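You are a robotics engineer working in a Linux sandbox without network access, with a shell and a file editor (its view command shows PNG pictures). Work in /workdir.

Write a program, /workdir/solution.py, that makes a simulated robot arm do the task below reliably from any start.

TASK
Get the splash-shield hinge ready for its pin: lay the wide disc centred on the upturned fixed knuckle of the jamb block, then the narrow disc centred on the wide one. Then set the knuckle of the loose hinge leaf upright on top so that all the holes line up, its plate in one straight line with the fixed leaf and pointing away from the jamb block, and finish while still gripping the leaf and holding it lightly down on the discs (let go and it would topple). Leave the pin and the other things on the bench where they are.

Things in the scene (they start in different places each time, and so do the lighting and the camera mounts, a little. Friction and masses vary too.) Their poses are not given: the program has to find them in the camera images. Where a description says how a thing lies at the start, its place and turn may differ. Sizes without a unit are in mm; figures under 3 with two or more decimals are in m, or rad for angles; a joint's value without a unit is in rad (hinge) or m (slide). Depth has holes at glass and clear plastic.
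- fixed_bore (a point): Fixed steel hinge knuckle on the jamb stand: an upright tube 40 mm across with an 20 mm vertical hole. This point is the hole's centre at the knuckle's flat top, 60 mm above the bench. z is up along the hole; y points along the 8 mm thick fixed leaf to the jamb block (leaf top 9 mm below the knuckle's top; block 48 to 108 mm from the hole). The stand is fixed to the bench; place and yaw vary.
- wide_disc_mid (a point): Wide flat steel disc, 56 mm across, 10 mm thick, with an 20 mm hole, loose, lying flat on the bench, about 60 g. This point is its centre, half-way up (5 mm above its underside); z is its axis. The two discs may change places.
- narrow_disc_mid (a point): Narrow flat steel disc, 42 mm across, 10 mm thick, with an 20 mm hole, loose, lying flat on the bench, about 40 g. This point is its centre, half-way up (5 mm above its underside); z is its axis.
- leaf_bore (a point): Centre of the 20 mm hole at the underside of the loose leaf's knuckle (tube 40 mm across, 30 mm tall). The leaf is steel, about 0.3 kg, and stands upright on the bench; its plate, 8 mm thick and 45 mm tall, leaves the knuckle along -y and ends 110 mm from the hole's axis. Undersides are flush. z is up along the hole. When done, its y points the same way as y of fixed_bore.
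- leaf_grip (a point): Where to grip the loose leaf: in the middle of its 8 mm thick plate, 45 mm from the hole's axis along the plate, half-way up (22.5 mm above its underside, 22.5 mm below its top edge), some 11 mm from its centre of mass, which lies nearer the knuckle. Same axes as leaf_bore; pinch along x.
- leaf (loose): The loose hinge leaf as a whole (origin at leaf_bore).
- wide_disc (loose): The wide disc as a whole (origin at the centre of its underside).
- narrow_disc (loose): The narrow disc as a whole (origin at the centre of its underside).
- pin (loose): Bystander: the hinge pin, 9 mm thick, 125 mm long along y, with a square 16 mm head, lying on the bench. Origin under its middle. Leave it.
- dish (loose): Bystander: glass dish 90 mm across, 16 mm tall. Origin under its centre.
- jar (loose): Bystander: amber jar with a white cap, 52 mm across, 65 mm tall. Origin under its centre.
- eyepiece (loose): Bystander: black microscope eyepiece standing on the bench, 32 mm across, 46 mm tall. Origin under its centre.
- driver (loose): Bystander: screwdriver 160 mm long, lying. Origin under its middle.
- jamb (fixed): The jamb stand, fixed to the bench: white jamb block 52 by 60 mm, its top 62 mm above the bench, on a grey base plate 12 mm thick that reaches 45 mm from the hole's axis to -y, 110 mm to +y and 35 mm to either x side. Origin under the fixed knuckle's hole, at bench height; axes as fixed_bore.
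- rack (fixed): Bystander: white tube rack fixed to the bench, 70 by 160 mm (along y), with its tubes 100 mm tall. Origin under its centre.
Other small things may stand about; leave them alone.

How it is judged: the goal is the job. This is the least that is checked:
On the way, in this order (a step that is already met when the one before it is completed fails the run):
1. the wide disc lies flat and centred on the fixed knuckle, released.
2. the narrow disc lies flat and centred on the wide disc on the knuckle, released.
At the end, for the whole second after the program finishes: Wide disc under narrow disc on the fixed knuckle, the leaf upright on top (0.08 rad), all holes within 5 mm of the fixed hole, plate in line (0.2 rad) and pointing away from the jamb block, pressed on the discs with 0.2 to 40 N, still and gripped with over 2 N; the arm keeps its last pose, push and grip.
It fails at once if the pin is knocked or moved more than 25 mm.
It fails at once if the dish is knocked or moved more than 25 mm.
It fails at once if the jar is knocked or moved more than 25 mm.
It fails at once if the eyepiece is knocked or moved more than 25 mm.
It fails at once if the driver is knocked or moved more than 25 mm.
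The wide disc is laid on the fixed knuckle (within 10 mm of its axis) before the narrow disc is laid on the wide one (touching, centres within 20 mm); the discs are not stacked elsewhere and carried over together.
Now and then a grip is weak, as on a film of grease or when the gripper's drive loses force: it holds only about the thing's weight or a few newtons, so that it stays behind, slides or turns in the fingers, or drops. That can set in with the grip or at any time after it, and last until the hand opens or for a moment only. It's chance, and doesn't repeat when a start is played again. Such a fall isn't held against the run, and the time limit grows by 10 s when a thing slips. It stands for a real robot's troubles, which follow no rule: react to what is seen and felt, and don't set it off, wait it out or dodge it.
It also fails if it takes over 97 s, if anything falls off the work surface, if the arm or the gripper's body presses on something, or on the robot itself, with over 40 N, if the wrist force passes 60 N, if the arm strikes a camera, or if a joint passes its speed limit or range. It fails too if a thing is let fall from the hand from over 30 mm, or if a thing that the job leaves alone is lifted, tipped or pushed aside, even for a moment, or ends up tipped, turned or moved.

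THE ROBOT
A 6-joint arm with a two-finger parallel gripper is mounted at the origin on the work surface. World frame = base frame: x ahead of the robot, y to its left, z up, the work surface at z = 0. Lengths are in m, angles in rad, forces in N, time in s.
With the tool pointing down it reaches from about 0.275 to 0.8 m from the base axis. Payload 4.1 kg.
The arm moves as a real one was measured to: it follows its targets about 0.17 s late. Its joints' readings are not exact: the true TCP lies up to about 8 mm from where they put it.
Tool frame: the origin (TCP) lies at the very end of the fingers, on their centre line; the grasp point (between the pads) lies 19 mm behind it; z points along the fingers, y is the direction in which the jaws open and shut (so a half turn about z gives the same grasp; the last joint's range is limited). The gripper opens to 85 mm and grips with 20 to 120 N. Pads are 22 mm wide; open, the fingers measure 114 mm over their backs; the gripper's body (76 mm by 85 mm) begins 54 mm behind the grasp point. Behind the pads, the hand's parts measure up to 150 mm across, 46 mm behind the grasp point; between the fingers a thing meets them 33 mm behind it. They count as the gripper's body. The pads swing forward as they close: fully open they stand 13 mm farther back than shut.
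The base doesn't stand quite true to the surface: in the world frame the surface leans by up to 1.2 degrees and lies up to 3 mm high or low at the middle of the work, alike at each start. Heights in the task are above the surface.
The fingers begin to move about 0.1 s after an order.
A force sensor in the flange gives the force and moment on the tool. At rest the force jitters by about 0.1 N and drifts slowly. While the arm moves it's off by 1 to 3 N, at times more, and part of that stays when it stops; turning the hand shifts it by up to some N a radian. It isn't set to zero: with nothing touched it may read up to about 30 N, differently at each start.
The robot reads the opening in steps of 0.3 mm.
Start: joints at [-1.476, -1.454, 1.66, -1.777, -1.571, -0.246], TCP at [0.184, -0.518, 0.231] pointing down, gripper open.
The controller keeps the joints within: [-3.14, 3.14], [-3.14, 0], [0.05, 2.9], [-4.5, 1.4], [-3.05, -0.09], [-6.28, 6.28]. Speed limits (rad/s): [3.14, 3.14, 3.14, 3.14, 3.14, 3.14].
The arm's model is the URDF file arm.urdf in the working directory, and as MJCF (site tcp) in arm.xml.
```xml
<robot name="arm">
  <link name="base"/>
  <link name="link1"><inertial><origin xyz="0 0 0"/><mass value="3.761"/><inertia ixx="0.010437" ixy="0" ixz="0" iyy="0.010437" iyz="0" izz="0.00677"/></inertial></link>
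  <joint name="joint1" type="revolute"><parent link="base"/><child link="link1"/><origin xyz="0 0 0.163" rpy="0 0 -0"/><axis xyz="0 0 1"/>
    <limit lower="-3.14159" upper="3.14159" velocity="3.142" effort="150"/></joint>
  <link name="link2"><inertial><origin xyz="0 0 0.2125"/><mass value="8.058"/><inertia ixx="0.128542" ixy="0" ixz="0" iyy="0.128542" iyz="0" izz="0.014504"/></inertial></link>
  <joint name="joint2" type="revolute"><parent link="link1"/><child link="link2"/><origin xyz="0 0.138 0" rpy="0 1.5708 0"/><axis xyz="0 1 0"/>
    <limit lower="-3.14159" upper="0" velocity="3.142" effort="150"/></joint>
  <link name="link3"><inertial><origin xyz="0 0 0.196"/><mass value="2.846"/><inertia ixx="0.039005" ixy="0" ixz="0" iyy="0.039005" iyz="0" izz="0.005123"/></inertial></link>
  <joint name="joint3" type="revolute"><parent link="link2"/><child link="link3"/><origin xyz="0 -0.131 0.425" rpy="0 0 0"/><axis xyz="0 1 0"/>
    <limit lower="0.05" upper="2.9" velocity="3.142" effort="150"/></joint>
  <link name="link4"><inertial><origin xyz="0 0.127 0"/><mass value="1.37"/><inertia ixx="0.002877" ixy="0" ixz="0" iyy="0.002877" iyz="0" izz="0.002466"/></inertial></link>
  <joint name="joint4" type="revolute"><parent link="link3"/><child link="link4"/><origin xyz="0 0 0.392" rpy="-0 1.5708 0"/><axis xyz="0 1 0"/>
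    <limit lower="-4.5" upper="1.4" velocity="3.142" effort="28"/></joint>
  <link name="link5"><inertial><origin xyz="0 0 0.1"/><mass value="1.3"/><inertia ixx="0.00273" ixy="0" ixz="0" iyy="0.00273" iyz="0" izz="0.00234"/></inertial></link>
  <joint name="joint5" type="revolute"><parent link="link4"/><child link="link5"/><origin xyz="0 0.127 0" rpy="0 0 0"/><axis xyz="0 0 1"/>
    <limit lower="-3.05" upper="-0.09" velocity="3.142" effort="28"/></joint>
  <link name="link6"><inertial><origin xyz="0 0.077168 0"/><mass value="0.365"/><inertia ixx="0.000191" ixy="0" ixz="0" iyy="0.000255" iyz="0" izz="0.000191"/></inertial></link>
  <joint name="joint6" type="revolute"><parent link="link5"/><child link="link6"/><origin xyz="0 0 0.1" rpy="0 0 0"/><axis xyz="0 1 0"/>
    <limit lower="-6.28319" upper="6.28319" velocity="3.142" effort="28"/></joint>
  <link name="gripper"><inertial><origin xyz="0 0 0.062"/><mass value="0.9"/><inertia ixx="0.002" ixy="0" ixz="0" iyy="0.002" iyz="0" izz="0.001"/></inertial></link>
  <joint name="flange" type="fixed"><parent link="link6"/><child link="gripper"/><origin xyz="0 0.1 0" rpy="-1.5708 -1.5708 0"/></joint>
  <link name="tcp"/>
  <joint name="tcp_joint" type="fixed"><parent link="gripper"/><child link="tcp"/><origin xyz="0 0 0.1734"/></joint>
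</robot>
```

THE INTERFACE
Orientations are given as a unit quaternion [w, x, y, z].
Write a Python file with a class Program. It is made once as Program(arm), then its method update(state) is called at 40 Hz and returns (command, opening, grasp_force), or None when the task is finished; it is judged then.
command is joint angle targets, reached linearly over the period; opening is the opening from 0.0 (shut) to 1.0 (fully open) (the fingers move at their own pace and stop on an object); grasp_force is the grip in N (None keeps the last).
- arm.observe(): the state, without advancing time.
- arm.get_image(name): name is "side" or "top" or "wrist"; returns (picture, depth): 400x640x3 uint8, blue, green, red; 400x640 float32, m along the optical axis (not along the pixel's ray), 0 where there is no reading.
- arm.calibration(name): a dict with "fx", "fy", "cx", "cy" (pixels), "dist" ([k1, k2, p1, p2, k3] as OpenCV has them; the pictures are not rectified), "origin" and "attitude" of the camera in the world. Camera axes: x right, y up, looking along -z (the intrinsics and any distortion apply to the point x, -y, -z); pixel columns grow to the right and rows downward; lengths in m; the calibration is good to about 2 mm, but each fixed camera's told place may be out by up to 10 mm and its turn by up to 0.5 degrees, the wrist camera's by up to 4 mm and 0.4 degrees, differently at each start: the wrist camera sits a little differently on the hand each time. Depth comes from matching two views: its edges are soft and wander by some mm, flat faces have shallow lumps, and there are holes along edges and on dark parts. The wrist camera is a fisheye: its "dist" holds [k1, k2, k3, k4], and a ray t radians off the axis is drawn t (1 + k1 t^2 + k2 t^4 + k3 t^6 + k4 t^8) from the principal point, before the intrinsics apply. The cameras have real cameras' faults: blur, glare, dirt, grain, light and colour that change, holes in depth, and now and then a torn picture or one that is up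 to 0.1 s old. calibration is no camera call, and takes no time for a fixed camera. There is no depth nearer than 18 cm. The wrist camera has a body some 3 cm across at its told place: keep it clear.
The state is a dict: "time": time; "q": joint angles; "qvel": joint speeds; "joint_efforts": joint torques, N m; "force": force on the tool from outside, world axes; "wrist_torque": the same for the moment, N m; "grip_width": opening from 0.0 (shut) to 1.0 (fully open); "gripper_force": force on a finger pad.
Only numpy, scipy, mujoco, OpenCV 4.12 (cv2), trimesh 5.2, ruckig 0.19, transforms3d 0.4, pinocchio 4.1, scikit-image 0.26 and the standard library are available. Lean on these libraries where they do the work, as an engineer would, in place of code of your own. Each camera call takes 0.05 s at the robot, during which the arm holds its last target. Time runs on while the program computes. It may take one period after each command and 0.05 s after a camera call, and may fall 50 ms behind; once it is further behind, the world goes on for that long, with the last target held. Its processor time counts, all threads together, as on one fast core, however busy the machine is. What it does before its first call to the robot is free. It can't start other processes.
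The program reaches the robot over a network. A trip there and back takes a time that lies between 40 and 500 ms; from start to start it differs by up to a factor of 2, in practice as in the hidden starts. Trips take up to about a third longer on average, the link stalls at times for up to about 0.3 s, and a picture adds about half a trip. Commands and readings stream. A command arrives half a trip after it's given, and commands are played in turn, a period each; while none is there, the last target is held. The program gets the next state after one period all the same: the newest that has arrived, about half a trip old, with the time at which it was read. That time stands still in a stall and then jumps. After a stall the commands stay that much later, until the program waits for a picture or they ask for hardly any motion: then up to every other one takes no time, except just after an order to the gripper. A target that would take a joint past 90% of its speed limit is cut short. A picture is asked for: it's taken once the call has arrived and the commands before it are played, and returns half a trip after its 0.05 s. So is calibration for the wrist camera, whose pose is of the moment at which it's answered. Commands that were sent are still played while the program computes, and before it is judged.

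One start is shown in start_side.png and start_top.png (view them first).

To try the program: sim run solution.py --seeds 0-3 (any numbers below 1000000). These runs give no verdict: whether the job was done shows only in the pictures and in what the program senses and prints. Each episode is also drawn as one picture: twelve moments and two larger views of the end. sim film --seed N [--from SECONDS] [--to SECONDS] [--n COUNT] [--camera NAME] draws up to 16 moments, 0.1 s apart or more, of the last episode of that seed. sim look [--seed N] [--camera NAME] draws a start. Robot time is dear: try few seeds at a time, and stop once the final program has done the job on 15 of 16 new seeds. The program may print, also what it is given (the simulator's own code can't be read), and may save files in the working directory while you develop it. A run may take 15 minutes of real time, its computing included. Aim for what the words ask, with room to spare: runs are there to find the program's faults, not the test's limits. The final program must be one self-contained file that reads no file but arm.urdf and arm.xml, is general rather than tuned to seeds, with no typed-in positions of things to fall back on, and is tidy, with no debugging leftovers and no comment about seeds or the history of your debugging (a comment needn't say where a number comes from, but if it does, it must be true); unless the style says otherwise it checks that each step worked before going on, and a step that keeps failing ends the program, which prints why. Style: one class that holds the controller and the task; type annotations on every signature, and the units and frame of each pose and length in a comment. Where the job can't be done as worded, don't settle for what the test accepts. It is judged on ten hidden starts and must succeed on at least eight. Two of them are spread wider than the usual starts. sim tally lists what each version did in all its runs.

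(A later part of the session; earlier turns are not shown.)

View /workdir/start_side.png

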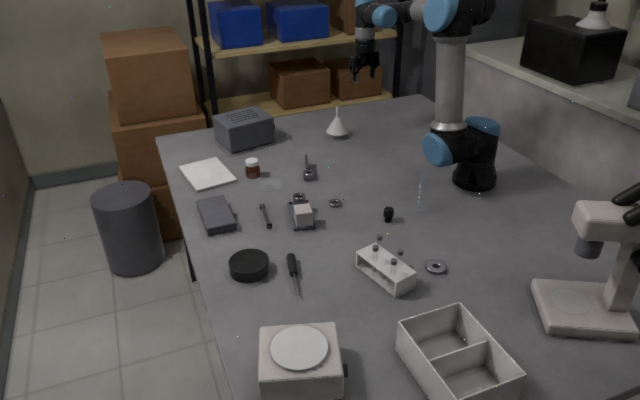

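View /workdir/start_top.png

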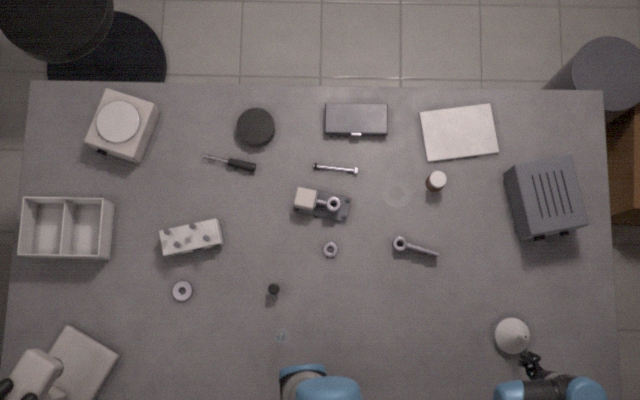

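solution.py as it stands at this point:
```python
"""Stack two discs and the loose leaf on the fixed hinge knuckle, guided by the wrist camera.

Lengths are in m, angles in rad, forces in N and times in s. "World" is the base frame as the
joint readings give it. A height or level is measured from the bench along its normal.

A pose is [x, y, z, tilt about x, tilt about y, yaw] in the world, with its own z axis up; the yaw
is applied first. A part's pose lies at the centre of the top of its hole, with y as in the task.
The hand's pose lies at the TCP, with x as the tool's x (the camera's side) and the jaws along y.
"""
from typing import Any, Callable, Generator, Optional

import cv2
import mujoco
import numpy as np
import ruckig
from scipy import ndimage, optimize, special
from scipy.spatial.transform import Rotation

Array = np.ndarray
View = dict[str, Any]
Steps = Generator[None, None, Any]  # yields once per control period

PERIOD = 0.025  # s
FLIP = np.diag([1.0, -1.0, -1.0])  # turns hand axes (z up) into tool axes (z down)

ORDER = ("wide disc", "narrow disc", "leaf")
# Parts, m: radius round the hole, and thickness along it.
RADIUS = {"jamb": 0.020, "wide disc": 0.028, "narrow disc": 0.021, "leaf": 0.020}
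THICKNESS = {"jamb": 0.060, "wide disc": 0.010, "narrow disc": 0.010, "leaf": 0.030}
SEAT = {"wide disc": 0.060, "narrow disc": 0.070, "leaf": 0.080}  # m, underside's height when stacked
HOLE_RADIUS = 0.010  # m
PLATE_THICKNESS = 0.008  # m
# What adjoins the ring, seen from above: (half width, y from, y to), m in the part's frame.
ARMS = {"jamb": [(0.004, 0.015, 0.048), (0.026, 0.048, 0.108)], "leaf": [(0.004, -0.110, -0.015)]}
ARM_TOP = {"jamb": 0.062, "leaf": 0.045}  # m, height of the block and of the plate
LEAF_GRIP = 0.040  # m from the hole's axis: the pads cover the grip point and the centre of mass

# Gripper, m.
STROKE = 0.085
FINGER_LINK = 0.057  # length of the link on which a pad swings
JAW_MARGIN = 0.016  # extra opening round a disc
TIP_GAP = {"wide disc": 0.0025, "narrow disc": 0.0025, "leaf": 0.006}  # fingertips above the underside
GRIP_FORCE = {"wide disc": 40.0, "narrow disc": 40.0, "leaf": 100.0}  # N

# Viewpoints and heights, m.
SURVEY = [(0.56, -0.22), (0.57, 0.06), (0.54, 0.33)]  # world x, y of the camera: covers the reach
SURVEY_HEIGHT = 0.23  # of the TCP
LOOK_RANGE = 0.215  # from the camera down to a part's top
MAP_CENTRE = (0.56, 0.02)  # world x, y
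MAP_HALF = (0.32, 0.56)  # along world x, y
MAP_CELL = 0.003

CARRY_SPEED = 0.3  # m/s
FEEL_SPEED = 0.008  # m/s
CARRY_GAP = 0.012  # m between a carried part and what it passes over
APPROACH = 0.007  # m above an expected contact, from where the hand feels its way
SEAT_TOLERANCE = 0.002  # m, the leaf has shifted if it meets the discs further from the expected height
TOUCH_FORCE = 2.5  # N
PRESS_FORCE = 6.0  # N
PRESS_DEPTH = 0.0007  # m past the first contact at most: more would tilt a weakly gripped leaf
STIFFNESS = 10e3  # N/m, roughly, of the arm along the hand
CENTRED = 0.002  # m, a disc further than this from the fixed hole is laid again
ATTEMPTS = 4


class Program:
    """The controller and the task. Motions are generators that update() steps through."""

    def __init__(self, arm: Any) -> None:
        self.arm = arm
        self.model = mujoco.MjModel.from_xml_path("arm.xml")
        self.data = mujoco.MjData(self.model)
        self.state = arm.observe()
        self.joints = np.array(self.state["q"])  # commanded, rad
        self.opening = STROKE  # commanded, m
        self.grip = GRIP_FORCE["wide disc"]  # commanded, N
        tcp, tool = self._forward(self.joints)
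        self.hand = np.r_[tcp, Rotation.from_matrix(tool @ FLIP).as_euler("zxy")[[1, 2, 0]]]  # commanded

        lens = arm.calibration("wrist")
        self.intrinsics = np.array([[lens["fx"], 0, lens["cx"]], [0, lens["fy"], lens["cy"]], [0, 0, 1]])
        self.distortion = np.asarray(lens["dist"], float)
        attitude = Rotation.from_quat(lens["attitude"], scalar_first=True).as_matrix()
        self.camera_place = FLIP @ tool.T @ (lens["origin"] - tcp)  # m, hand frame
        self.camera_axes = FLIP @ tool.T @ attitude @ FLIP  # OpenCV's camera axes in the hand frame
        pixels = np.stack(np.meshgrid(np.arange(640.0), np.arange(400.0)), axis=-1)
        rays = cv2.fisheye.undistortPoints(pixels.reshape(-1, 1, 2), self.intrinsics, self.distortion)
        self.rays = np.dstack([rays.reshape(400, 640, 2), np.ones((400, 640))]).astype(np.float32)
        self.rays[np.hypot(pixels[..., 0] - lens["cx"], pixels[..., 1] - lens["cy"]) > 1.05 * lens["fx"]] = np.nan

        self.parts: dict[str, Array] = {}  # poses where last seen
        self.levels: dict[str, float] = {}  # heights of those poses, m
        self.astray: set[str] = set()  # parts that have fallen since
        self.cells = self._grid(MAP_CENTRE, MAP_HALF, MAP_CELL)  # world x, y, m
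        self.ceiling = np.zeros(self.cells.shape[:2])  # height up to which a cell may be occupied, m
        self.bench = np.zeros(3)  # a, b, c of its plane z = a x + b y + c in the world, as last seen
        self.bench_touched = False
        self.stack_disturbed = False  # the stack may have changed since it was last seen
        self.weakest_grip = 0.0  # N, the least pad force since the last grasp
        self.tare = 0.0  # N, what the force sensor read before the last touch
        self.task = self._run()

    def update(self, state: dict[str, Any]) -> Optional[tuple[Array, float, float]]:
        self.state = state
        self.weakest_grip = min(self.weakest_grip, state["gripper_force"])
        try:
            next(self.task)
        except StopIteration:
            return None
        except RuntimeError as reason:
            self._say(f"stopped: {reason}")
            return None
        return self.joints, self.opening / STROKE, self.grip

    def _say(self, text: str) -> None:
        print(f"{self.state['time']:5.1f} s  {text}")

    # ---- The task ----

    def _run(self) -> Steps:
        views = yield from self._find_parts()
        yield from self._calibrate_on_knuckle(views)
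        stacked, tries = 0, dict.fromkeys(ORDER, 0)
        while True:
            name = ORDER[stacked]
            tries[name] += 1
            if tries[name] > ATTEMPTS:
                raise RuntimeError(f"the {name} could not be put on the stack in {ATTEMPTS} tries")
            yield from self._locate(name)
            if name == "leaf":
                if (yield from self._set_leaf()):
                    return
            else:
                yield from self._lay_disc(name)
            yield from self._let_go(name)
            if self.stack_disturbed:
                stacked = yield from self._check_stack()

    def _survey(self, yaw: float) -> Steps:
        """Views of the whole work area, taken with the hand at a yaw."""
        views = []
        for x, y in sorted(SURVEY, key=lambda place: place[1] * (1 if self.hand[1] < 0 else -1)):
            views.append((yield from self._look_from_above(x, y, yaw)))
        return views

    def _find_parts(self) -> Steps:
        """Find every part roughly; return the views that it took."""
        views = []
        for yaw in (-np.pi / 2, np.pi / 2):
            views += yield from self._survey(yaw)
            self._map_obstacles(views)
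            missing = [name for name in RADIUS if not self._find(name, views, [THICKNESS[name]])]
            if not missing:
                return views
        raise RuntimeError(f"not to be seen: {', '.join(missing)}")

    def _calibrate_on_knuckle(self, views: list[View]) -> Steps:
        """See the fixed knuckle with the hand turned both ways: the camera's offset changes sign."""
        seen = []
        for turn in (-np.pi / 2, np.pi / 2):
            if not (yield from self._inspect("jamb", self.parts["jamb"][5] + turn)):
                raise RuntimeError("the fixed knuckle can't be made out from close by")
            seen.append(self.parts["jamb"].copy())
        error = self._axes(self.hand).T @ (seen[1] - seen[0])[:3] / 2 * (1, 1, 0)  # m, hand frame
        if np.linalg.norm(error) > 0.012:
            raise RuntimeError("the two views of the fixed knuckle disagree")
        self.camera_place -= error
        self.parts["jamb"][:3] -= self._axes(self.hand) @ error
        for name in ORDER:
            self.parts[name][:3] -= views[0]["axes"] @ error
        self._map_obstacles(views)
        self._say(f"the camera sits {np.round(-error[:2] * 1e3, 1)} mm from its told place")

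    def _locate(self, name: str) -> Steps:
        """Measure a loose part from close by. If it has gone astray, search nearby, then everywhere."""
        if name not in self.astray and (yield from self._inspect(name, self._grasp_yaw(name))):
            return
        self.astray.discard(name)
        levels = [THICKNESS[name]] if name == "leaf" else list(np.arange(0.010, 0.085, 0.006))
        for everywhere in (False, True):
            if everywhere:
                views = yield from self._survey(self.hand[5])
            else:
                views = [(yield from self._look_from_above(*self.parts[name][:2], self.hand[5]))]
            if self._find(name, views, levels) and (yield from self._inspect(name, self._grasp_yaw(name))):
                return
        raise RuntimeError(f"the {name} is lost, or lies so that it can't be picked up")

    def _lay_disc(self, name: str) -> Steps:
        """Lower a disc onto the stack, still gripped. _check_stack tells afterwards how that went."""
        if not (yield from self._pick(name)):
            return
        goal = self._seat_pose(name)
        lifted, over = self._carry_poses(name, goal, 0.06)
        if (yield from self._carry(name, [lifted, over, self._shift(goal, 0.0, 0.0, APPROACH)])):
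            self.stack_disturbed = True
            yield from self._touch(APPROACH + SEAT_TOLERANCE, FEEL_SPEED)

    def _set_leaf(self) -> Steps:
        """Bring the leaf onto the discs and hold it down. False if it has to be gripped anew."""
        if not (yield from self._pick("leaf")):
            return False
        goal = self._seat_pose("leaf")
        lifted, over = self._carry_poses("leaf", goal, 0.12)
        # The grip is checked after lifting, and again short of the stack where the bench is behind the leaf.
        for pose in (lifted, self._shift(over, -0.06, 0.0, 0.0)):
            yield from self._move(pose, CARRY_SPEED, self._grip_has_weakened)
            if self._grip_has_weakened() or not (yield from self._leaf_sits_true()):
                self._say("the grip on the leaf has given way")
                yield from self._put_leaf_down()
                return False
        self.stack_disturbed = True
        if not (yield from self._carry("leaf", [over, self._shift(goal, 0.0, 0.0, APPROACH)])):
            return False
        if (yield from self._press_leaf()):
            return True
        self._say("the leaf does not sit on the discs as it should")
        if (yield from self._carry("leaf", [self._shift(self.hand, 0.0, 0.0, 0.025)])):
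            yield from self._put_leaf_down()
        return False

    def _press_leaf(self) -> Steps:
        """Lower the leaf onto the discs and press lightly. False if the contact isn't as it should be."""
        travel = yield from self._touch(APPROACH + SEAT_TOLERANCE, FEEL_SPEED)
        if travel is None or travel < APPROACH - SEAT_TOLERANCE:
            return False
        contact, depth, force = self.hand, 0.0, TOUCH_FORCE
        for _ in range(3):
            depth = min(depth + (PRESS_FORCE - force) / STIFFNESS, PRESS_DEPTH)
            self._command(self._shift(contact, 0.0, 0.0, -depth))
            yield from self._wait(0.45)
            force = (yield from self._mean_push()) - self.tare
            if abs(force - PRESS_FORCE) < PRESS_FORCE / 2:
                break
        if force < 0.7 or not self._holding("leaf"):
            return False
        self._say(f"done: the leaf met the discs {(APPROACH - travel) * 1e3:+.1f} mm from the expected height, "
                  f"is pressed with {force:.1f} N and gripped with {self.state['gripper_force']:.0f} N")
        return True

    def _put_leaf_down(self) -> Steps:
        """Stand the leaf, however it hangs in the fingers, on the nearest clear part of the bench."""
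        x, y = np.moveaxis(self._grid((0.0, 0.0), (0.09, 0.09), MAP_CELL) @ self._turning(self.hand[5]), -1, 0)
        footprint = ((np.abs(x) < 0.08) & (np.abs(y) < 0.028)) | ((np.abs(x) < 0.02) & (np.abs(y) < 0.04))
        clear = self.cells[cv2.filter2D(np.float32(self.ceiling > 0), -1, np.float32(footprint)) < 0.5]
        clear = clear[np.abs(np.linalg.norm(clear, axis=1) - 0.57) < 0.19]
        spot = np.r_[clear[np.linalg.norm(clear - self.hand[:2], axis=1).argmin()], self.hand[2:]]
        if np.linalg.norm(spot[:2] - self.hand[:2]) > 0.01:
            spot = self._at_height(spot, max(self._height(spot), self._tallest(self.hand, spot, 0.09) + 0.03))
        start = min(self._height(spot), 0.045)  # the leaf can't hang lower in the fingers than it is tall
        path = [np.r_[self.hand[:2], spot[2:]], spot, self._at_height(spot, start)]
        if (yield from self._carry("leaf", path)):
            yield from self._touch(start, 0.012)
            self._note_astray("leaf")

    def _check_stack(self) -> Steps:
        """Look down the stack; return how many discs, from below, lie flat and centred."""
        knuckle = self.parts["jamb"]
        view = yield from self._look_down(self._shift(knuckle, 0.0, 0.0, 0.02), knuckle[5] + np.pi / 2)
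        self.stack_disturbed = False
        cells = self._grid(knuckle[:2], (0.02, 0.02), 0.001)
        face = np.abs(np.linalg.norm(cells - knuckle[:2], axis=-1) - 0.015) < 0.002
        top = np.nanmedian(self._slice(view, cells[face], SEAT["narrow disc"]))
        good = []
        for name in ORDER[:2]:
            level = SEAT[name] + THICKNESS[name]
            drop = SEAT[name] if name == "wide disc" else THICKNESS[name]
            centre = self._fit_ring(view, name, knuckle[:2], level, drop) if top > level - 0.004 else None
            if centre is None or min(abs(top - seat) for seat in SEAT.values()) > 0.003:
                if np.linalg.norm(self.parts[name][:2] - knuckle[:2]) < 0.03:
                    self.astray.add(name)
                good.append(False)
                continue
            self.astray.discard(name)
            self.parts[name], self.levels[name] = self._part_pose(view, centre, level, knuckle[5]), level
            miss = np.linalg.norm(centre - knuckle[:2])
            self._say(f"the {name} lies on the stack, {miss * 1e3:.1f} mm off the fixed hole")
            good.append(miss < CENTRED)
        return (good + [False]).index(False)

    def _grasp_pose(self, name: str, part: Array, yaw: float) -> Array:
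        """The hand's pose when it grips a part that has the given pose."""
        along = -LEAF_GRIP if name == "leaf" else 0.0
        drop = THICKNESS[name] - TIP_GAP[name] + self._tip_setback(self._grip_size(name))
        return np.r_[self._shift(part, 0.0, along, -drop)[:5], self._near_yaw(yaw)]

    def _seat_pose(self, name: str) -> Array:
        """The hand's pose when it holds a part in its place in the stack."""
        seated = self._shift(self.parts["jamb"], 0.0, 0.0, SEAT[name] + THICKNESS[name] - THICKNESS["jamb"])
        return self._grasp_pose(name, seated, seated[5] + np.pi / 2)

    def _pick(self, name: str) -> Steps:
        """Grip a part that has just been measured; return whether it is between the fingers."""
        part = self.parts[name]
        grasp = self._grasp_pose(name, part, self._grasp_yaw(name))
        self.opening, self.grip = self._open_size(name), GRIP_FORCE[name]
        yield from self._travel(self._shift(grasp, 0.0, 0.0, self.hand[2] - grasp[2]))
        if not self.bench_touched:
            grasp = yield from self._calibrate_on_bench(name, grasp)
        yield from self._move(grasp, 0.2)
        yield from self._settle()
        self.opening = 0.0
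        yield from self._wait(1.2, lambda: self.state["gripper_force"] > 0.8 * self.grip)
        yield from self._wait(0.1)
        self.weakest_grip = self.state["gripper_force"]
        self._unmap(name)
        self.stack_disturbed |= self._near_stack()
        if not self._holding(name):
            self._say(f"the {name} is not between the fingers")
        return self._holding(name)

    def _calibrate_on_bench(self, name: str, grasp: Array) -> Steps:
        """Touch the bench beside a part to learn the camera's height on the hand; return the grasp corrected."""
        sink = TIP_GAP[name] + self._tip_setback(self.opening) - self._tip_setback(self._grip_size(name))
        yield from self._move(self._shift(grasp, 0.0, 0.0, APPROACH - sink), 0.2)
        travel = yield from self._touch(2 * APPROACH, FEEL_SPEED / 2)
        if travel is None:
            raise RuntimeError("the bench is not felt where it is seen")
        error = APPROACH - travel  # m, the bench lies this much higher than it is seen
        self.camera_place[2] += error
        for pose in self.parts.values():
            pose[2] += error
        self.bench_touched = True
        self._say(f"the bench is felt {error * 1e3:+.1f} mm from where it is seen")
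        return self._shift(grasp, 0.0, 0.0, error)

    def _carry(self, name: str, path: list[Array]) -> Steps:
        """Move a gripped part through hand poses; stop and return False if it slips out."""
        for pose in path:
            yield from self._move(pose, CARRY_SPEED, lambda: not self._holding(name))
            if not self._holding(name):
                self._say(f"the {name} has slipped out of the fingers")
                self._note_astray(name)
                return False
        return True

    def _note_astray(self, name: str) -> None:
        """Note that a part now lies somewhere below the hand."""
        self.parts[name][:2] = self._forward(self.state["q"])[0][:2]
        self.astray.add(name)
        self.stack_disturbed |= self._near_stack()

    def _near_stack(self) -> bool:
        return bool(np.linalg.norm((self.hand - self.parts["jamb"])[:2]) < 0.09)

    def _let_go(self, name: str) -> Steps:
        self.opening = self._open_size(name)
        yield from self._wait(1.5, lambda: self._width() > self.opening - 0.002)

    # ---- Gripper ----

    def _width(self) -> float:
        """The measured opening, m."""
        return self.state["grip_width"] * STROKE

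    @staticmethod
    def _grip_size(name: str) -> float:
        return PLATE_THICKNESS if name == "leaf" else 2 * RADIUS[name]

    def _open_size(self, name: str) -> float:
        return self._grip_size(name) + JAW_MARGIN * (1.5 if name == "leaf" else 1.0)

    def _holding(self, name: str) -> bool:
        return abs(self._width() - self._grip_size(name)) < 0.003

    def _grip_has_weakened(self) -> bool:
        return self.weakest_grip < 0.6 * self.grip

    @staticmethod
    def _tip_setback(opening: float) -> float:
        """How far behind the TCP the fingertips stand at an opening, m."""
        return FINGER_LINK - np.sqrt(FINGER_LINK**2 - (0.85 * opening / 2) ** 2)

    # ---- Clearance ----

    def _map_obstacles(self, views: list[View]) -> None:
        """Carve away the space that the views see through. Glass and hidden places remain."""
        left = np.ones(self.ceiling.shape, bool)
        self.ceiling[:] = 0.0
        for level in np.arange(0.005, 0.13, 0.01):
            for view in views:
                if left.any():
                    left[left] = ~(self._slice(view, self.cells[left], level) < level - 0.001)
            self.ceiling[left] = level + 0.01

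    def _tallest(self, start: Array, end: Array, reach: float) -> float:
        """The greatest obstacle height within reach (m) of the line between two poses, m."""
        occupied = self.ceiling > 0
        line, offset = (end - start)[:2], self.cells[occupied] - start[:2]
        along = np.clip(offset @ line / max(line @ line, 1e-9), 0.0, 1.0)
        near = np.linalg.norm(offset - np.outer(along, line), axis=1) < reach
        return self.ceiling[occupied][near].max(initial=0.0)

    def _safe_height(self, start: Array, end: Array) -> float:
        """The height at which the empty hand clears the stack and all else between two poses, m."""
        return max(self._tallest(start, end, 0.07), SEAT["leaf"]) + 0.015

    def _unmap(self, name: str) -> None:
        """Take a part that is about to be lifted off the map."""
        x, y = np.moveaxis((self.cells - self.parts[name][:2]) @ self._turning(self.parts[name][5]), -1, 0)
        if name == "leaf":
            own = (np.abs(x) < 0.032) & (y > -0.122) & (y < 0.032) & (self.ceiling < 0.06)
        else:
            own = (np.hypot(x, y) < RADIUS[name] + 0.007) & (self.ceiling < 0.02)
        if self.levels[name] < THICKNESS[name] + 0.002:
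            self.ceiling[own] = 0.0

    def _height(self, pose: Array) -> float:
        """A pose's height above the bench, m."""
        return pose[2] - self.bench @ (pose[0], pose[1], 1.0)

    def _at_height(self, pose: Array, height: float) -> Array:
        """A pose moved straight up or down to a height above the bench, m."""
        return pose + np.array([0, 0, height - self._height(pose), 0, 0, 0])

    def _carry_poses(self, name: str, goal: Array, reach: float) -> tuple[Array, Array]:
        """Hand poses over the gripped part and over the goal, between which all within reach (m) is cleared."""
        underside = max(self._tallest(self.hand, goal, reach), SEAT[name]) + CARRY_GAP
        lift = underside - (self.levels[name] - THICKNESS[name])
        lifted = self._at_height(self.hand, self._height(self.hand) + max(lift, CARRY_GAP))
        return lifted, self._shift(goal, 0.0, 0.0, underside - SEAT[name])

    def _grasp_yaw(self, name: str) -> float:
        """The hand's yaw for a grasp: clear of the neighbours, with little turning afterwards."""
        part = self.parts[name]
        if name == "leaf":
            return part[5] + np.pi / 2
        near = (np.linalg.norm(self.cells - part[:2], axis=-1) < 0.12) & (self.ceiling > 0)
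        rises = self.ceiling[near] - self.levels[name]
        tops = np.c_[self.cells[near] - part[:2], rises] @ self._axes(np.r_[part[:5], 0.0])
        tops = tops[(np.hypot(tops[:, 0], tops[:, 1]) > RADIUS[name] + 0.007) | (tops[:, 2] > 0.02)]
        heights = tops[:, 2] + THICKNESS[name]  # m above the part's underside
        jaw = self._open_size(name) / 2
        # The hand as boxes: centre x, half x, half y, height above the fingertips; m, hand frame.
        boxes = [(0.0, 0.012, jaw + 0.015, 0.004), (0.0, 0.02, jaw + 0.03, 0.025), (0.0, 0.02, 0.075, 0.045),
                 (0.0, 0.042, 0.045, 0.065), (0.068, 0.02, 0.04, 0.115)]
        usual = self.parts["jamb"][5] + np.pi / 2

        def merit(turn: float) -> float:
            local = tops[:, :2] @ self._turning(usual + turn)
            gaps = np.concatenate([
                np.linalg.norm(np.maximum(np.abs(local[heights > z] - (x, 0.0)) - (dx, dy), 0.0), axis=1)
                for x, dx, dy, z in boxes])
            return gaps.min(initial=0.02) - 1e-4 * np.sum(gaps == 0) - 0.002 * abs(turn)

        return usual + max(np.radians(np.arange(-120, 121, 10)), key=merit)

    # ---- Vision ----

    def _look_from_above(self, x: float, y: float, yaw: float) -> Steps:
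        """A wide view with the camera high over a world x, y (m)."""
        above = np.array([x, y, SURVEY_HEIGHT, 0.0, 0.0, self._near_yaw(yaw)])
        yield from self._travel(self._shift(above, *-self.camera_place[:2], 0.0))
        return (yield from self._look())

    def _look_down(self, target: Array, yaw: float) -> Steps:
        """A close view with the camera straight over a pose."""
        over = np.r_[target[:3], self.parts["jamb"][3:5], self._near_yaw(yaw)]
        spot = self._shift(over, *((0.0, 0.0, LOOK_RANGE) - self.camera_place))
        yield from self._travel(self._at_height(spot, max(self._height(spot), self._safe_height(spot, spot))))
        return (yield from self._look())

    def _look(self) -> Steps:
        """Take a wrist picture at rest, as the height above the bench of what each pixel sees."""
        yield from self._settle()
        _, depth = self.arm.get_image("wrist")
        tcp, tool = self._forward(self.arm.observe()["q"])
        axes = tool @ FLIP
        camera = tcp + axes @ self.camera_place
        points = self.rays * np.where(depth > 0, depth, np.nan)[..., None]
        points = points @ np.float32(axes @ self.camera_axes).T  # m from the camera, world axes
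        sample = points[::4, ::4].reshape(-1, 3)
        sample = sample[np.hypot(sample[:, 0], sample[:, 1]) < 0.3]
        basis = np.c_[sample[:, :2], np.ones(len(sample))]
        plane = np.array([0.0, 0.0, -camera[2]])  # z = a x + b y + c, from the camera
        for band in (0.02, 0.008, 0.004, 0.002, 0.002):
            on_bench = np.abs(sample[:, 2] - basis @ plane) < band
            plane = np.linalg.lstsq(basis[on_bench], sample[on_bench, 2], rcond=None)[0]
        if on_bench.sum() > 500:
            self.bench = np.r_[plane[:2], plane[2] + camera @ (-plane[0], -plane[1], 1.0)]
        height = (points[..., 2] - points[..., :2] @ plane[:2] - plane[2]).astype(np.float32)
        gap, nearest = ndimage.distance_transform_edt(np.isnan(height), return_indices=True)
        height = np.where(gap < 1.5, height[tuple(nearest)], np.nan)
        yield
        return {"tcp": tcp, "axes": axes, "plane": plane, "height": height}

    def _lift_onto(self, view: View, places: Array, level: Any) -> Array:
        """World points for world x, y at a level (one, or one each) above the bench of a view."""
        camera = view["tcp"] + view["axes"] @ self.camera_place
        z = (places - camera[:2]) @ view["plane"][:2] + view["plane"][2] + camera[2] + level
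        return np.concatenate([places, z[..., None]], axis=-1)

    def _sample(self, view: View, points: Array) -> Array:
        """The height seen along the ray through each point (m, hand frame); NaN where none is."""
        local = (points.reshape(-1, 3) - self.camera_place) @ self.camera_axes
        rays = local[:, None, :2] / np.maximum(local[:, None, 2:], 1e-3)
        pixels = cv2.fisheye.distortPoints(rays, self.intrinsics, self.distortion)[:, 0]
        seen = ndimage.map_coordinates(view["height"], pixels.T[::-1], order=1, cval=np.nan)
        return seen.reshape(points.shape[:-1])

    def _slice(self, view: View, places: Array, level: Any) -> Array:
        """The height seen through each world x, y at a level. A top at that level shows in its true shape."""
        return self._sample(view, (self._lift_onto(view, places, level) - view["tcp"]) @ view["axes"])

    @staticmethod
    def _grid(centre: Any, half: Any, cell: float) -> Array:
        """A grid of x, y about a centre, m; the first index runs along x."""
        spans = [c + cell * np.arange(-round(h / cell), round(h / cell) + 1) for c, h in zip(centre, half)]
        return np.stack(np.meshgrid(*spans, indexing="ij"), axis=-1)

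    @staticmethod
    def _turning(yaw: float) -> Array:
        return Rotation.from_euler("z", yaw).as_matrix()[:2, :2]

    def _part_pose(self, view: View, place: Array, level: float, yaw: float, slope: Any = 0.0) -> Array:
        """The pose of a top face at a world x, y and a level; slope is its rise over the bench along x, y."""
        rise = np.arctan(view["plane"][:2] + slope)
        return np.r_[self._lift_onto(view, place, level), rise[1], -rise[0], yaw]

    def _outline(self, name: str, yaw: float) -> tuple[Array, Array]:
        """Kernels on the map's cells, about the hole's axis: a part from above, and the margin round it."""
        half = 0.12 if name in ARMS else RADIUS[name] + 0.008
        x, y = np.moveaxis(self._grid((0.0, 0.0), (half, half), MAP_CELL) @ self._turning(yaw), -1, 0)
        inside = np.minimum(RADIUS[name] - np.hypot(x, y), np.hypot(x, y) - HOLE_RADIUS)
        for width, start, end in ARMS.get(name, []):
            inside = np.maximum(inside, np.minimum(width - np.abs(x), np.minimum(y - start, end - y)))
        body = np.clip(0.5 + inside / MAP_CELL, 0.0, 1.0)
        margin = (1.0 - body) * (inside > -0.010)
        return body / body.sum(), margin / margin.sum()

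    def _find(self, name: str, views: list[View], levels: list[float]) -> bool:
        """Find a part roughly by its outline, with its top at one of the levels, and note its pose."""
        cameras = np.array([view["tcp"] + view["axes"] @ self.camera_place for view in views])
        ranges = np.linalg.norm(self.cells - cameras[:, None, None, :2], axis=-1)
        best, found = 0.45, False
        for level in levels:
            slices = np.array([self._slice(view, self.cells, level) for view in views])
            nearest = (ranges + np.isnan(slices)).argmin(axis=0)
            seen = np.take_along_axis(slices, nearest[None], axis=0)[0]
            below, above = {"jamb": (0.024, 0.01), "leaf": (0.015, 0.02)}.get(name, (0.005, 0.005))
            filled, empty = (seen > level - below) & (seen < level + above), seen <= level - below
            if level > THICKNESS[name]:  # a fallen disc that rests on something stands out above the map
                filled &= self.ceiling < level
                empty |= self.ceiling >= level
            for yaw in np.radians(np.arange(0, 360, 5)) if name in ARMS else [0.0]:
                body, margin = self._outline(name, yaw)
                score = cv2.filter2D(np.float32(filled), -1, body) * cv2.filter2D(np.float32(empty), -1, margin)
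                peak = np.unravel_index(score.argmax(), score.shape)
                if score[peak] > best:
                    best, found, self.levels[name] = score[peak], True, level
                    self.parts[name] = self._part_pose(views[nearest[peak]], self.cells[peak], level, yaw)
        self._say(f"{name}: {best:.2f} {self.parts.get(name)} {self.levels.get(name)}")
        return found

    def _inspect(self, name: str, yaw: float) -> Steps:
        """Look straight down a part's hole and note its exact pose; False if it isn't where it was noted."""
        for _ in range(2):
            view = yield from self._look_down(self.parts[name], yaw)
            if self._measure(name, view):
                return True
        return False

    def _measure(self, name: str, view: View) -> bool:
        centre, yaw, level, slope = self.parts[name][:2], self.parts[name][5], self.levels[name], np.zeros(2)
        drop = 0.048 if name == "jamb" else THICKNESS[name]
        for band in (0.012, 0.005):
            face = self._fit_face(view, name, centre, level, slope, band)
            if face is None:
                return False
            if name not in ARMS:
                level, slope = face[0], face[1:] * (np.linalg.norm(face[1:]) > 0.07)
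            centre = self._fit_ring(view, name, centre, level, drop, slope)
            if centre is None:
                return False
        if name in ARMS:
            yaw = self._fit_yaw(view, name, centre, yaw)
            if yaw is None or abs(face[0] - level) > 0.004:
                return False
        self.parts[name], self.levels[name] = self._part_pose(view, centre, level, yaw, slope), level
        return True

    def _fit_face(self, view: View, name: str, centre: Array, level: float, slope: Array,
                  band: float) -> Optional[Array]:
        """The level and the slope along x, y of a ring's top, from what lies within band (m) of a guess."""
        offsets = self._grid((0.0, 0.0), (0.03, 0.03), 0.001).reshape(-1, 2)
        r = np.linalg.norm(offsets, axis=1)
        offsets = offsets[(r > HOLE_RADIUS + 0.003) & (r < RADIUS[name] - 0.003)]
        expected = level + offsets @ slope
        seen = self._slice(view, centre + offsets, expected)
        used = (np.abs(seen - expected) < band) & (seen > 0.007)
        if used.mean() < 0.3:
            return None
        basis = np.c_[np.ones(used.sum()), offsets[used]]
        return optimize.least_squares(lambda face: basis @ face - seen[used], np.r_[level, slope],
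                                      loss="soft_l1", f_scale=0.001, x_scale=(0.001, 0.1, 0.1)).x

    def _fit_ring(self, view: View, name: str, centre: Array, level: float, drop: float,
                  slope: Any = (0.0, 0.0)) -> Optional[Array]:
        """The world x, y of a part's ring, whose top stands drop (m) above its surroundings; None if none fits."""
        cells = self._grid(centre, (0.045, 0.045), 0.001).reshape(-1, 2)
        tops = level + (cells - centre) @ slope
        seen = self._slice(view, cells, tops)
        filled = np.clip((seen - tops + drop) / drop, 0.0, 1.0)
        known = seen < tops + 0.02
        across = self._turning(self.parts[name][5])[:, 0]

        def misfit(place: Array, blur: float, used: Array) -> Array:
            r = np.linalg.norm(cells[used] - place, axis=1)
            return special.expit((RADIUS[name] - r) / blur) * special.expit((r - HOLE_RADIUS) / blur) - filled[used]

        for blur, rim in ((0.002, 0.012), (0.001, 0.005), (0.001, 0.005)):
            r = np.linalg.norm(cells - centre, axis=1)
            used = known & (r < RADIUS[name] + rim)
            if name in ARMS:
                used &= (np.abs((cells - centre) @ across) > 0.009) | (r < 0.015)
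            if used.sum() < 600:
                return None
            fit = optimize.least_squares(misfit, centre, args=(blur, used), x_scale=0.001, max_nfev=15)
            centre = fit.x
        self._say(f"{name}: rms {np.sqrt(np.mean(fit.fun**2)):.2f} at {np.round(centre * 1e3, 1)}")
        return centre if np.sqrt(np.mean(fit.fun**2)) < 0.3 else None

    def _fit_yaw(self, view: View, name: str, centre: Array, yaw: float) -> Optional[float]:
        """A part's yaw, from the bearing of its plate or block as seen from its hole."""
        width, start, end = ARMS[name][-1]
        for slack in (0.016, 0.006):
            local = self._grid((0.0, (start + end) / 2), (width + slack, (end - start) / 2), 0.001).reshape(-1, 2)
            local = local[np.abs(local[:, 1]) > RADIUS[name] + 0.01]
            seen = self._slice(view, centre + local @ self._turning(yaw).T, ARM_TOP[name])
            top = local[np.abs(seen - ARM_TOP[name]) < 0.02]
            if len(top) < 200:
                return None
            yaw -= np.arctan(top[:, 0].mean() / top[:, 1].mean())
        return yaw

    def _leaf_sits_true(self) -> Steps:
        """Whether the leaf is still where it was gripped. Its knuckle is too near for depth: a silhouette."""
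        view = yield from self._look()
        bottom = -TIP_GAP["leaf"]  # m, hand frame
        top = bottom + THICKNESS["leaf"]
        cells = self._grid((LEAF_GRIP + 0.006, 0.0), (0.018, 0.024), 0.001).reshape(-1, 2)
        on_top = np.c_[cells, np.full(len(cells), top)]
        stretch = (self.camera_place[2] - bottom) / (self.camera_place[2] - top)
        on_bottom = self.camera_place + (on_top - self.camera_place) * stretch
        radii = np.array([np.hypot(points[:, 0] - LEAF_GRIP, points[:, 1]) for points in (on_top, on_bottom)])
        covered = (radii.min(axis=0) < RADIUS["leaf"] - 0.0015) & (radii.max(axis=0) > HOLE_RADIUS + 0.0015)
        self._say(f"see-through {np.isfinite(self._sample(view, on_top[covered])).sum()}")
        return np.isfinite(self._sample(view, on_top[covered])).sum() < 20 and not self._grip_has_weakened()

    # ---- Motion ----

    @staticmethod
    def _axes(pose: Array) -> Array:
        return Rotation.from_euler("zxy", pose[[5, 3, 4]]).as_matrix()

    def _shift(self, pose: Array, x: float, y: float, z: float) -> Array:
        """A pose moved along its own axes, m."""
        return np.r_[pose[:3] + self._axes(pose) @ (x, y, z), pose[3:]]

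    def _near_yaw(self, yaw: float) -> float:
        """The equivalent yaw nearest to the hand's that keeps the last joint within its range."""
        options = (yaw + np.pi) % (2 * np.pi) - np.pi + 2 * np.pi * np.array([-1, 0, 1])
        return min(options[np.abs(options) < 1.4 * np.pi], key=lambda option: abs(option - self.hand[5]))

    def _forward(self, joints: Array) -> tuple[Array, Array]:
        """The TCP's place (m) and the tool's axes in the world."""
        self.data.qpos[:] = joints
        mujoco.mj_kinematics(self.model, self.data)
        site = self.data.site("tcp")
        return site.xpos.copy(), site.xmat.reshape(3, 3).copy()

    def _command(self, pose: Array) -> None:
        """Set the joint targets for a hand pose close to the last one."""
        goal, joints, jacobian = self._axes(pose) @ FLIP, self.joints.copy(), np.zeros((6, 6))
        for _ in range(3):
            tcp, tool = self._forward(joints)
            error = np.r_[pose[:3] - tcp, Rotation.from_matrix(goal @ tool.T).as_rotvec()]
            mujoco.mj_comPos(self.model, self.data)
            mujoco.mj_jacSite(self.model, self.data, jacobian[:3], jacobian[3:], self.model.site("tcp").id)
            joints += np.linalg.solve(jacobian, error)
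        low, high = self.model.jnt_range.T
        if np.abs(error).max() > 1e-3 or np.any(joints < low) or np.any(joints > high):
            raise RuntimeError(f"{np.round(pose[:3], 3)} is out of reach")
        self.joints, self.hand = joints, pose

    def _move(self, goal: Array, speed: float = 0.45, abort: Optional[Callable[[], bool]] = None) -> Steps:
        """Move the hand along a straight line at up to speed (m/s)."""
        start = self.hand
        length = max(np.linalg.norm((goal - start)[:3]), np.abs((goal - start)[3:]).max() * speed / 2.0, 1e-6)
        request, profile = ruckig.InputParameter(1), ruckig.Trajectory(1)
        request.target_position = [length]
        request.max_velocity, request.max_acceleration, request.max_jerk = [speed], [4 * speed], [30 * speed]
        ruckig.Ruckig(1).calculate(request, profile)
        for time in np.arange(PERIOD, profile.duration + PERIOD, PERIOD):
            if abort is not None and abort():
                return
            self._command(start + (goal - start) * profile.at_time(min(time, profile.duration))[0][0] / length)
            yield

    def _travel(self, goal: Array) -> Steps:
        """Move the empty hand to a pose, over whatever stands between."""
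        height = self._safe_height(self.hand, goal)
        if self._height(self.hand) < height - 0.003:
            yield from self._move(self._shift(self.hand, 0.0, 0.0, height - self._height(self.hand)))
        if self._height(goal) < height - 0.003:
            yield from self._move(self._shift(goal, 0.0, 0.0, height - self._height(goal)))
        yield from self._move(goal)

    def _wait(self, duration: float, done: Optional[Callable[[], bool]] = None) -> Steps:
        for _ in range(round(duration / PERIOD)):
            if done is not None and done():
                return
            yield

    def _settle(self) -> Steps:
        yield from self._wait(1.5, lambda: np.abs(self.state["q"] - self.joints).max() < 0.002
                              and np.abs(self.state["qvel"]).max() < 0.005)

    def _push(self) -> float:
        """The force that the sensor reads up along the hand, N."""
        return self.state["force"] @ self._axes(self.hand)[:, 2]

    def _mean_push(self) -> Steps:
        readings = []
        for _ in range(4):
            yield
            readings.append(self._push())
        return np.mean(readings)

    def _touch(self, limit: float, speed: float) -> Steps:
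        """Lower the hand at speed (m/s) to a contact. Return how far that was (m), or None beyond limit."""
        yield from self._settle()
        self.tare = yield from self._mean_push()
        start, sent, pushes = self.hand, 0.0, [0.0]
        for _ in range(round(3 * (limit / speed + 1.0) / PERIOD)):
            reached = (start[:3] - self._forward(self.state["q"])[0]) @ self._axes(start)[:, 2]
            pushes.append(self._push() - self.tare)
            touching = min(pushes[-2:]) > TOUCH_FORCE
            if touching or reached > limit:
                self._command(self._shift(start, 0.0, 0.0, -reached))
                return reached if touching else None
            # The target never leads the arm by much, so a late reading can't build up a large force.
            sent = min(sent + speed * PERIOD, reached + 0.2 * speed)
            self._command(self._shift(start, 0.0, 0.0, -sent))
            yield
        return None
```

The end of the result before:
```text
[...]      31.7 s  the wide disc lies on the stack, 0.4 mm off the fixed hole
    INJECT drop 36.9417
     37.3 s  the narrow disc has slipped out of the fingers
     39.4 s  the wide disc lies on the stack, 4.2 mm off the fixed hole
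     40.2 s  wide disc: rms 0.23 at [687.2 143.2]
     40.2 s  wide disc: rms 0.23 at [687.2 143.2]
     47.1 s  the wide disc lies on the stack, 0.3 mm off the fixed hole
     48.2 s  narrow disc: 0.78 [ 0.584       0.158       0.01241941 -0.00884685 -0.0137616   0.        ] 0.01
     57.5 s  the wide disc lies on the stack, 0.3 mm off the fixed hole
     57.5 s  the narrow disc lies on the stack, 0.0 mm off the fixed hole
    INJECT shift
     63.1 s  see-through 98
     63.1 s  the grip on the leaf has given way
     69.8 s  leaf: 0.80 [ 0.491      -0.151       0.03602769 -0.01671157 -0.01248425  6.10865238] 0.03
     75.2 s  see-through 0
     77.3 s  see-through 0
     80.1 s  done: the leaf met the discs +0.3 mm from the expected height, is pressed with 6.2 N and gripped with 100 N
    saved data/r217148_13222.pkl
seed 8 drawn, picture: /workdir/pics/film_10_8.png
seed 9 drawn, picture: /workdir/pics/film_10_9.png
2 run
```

```bash
cd /workdir; python3 - <<'E'
s=open('solution.py').read()
def rep(a,b):
    global s
    assert s.count(a)==1,(a,s.count(a)); s=s.replace(a,b)
rep('''            drop = SEAT[name] if name == "wide disc" else THICKNESS[name]
''','')
rep('knuckle[:2], level, drop) if','knuckle[:2], level) if')
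rep('''        drop = 0.048 if name == "jamb" else THICKNESS[name]
''','')
rep('centre, level, drop, slope)','centre, level, slope)')
rep('''level: float, drop: float,
                  slope: Any = (0.0, 0.0)) -> Optional[Array]:
        """The world x, y of a part's ring, whose top stands drop (m) above its surroundings; None if none fits."""''','''level: float,
                  slope: Any = (0.0, 0.0)) -> Optional[Array]:
        """The world x, y (m) of a part's ring, near a guess and with its top at a level; None if none fits."""''')
rep('''        filled = np.clip((seen - tops + drop) / drop, 0.0, 1.0)
        known = seen < tops + 0.02
''','''        depths = tops - seen  # m below the ring's top
''')
rep('''def misfit(place: Array, blur: float, used: Array) -> Array:
            r = np.linalg.norm(cells[used] - place, axis=1)
            return special.expit((RADIUS[name] - r) / blur) * special.expit((r - HOLE_RADIUS) / blur) - filled[used]
''','''def misfit(place: Array, blur: float, places: Array, filled: Array) -> Array:
            r = np.linalg.norm(places - place, axis=1)
            return special.expit((RADIUS[name] - r) / blur) * special.expit((r - HOLE_RADIUS) / blur) - filled
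''')
rep('used = known & (r <','used = (depths > -0.02) & (r <')
rep('''            if used.sum() < 600:
                return None
            fit = optimize.least_squares(misfit, centre, args=(blur, used), x_scale=0.001, max_nfev=15)
''','''            around = used & (np.abs(r - RADIUS[name] - 0.004) < 0.001)
            if used.sum() < 600 or not around.any():
                return None
            step = max(np.quantile(depths[around], 0.3), THICKNESS["wide disc"])
            filled = np.clip(1.0 - depths[used] / step, 0.0, 1.0)
            fit = optimize.least_squares(misfit, centre, args=(blur, cells[used], filled), x_scale=0.001, max_nfev=15)
''')
open('solution.py','w').write(s)
E
cat >> inj.py <<'E'
    def _seat_pose(s,name):
        g=super()._seat_pose(name)
        if s.plan and s.plan[0][:2]==(name,'miss'):
            _,_,dx,dy=s.plan.pop(0); print('INJECT miss'); g=s._shift(g,dx,dy,0)
        return g
E
(cat solution.py dbg.py; echo "PLAN=[('wide disc','miss',-.012,.028),('narrow disc','miss',-.04,.015),('leaf','drop',.2)]"; cat inj.py) > dev.py; sim run dev.py --seeds 10-11 > out.txt; cat out.txt
```

```text
seed 10: ran (81.92 s, 2.55 s of it while the program computed)
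  peaks (forces smoothed over 0.04 s; joint_speed as a share of its limit): {'wrist_N': 11.86, 'joint_speed': 0.68}
  printed:
    cam [0.06837265 0.01830814 0.14281532]
      5.9 s  jamb: 0.79 [ 0.656       0.077       0.06257782 -0.01144585 -0.016359    6.10865238] 0.06
      5.9 s  wide disc: 0.88 [ 0.458       0.308       0.00693759 -0.00599816 -0.01472357  0.        ] 0.01
      5.9 s  narrow disc: 0.83 [ 0.524       0.02        0.01107068 -0.01144585 -0.016359    0.        ] 0.01
      5.9 s  leaf: 0.75 [ 0.53       -0.235       0.03522854 -0.01698799 -0.01570925  5.67232007] 0.03
      8.5 s  jamb: rms 0.13 at [658.7  77.2]
      8.5 s  jamb: rms 0.13 at [658.7  77.2]
     11.1 s  jamb: rms 0.14 at [649.9  72.9]
     11.1 s  jamb: rms 0.14 at [649.9  72.9]
     11.1 s  the camera sits [ 3.  -3.9] mm from its told place
     12.8 s  wide disc: rms 0.09 at [452.2 304.7]
     12.8 s  wide disc: rms 0.10 at [452.2 304.7]
     16.6 s  the bench is felt +2.2 mm from where it is seen
    INJECT miss
     27.1 s  wide disc: 0.45 [ 0.452213    0.3046711   0.00983364 -0.00956162 -0.00828132  0.        ] 0.010026722236917382
     31.7 s  wide disc: 0.85 [ 0.554       0.062       0.01323098 -0.0148322  -0.00954925  0.        ] 0.01
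     33.9 s  wide disc: rms 0.10 at [555.7  63.7]
     33.9 s  wide disc: rms 0.10 at [555.7  63.7]
     41.5 s  wide disc: rms 0.13 at [654.1  75.2]
     41.5 s  the wide disc lies on the stack, 0.2 mm off the fixed hole
     43.0 s  narrow disc: rms 0.10 at [518.   16.6]
     43.0 s  narrow disc: rms 0.10 at [518.   16.6]
    INJECT miss
     50.6 s  wide disc: rms 0.14 at [654.3  75.4]
     50.6 s  the wide disc lies on the stack, 0.4 mm off the fixed hole
     53.6 s  narrow disc: 0.84 [ 0.596       0.005       0.01438635 -0.01577766 -0.00885235  0.        ] 0.01
     55.1 s  narrow disc: rms 0.11 at [596.3   5.2]
     55.1 s  narrow disc: rms 0.11 at [596.3   5.2]
     62.6 s  wide disc: rms 0.14 at [654.2  75.4]
     62.6 s  the wide disc lies on the stack, 0.3 mm off the fixed hole
     62.6 s  narrow disc: rms 0.12 at [654.   75.5]
     62.6 s  the narrow disc lies on the stack, 0.5 mm off the fixed hole
     64.4 s  leaf: rms 0.11 at [ 522.2 -238.5]
     64.4 s  leaf: rms 0.11 at [ 522.2 -238.5]
     68.0 s  see-through 1
    INJECT drop 68.775
     69.0 s  the grip on the leaf has given way
     69.0 s  the leaf has slipped out of the fingers
     70.9 s  leaf: 0.49 [ 0.644      -0.043       0.03504307 -0.0178312  -0.00845179  5.41052068] 0.03
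     72.9 s  leaf: rms 0.50 at [644.  -44.3]
     73.1 s  leaf: rms 0.50 at [644.5 -43.7]
     77.9 s  leaf: 0.48 [ 0.647      -0.04        0.03569643 -0.0125593  -0.01006494  5.23598776] 0.03
     80.3 s  leaf: rms 0.51 at [644.  -44.5]
     80.5 s  leaf: rms 0.50 at [644.3 -44. ]
     80.5 s  stopped: the leaf is lost, or lies so that it can't be picked up
    saved data/r217334_17052.pkl
seed 11: stopped at 75.88 s: the arm or the gripper's body pressed on something with over 40 N (gripper body on microscope_c3) (75.88 s, 2.23 s of it while the program computed)
  peaks (forces smoothed over 0.04 s; joint_speed as a share of its limit): {'wrist_N': 43.68, 'joint_speed': 0.82}
  printed:
    cam [0.06836969 0.01829943 0.14281409]
      5.6 s  jamb: 0.73 [ 4.64000000e-01  1.85000000e-01  6.00410788e-02 -5.28963558e-03
     -5.87910765e-03  6.02138592e+00] 0.06
      5.6 s  wide disc: 0.88 [ 0.53        0.065       0.01272813 -0.00990721 -0.00732293  0.        ] 0.01
      5.6 s  narrow disc: 0.81 [ 0.449       0.35        0.00908009 -0.00528964 -0.00587911  0.        ] 0.01
      5.6 s  leaf: 0.73 [ 0.593      -0.292       0.03855666 -0.01621099 -0.00666933  0.08726646] 0.03
      7.9 s  jamb: rms 0.15 at [463.5 179.7]
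      7.9 s  jamb: rms 0.15 at [463.5 179.7]
     10.5 s  jamb: rms 0.18 at [462.3 171.5]
     10.5 s  jamb: rms 0.18 at [462.3 171.5]
     10.5 s  the camera sits [4.1 0.5] mm from its told place
     11.8 s  wide disc: rms 0.10 at [530.9  61. ]
     11.8 s  wide disc: rms 0.10 at [530.9  61. ]
     15.8 s  the bench is felt +1.3 mm from where it is seen
    INJECT miss
     25.7 s  wide disc: 0.87 [ 0.377       0.188       0.00874951 -0.01794652 -0.01770249  0.        ] 0.01
     27.4 s  wide disc: rms 0.10 at [373.3 191.4]
     27.4 s  wide disc: rms 0.10 at [373.3 191.4]
     35.3 s  wide disc: rms 0.14 at [463.2 175.7]
     35.3 s  the wide disc lies on the stack, 0.3 mm off the fixed hole
     36.7 s  narrow disc: rms 0.13 at [449.8 347.4]
     36.7 s  narrow disc: rms 0.13 at [449.8 347.4]
    INJECT miss
     44.6 s  wide disc: rms 0.14 at [463.4 176. ]
     44.6 s  the wide disc lies on the stack, 0.6 mm off the fixed hole
     47.8 s  narrow disc: 0.72 [ 0.419       0.095       0.01290166 -0.01215656 -0.01666574  0.        ] 0.01
     49.6 s  narrow disc: rms 0.13 at [417.2  91.2]
     49.6 s  narrow disc: rms 0.14 at [417.2  91.2]
     57.2 s  wide disc: rms 0.16 at [463.4 176. ]
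     57.2 s  the wide disc lies on the stack, 0.6 mm off the fixed hole
     57.2 s  narrow disc: rms 0.11 at [463. 176.]
     57.2 s  the narrow disc lies on the stack, 0.4 mm off the fixed hole
     59.3 s  leaf: rms 0.14 at [ 596.1 -298.4]
     59.3 s  leaf: rms 0.14 at [ 596.1 -298.4]
     63.0 s  see-through 4
    INJECT drop 64.2833
     64.6 s  the grip on the leaf has given way
     64.7 s  the leaf has slipped out of the fingers
     66.7 s  leaf: 0.49 [ 0.515       0.032       0.03371213 -0.0207469  -0.01679696  6.10865238] 0.03
     68.6 s  leaf: rms 0.50 at [514.7  34.6]
     68.8 s  leaf: rms 0.50 at [515.1  34.4]
     73.7 s  leaf: 0.49 [ 0.239       0.578       0.02279792 -0.01175286 -0.01766693  3.05432619] 0.03
seed 10 drawn, picture: /workdir/pics/film_12_10.png
seed 11 drawn, picture: /workdir/pics/film_12_11.png
2 run
```

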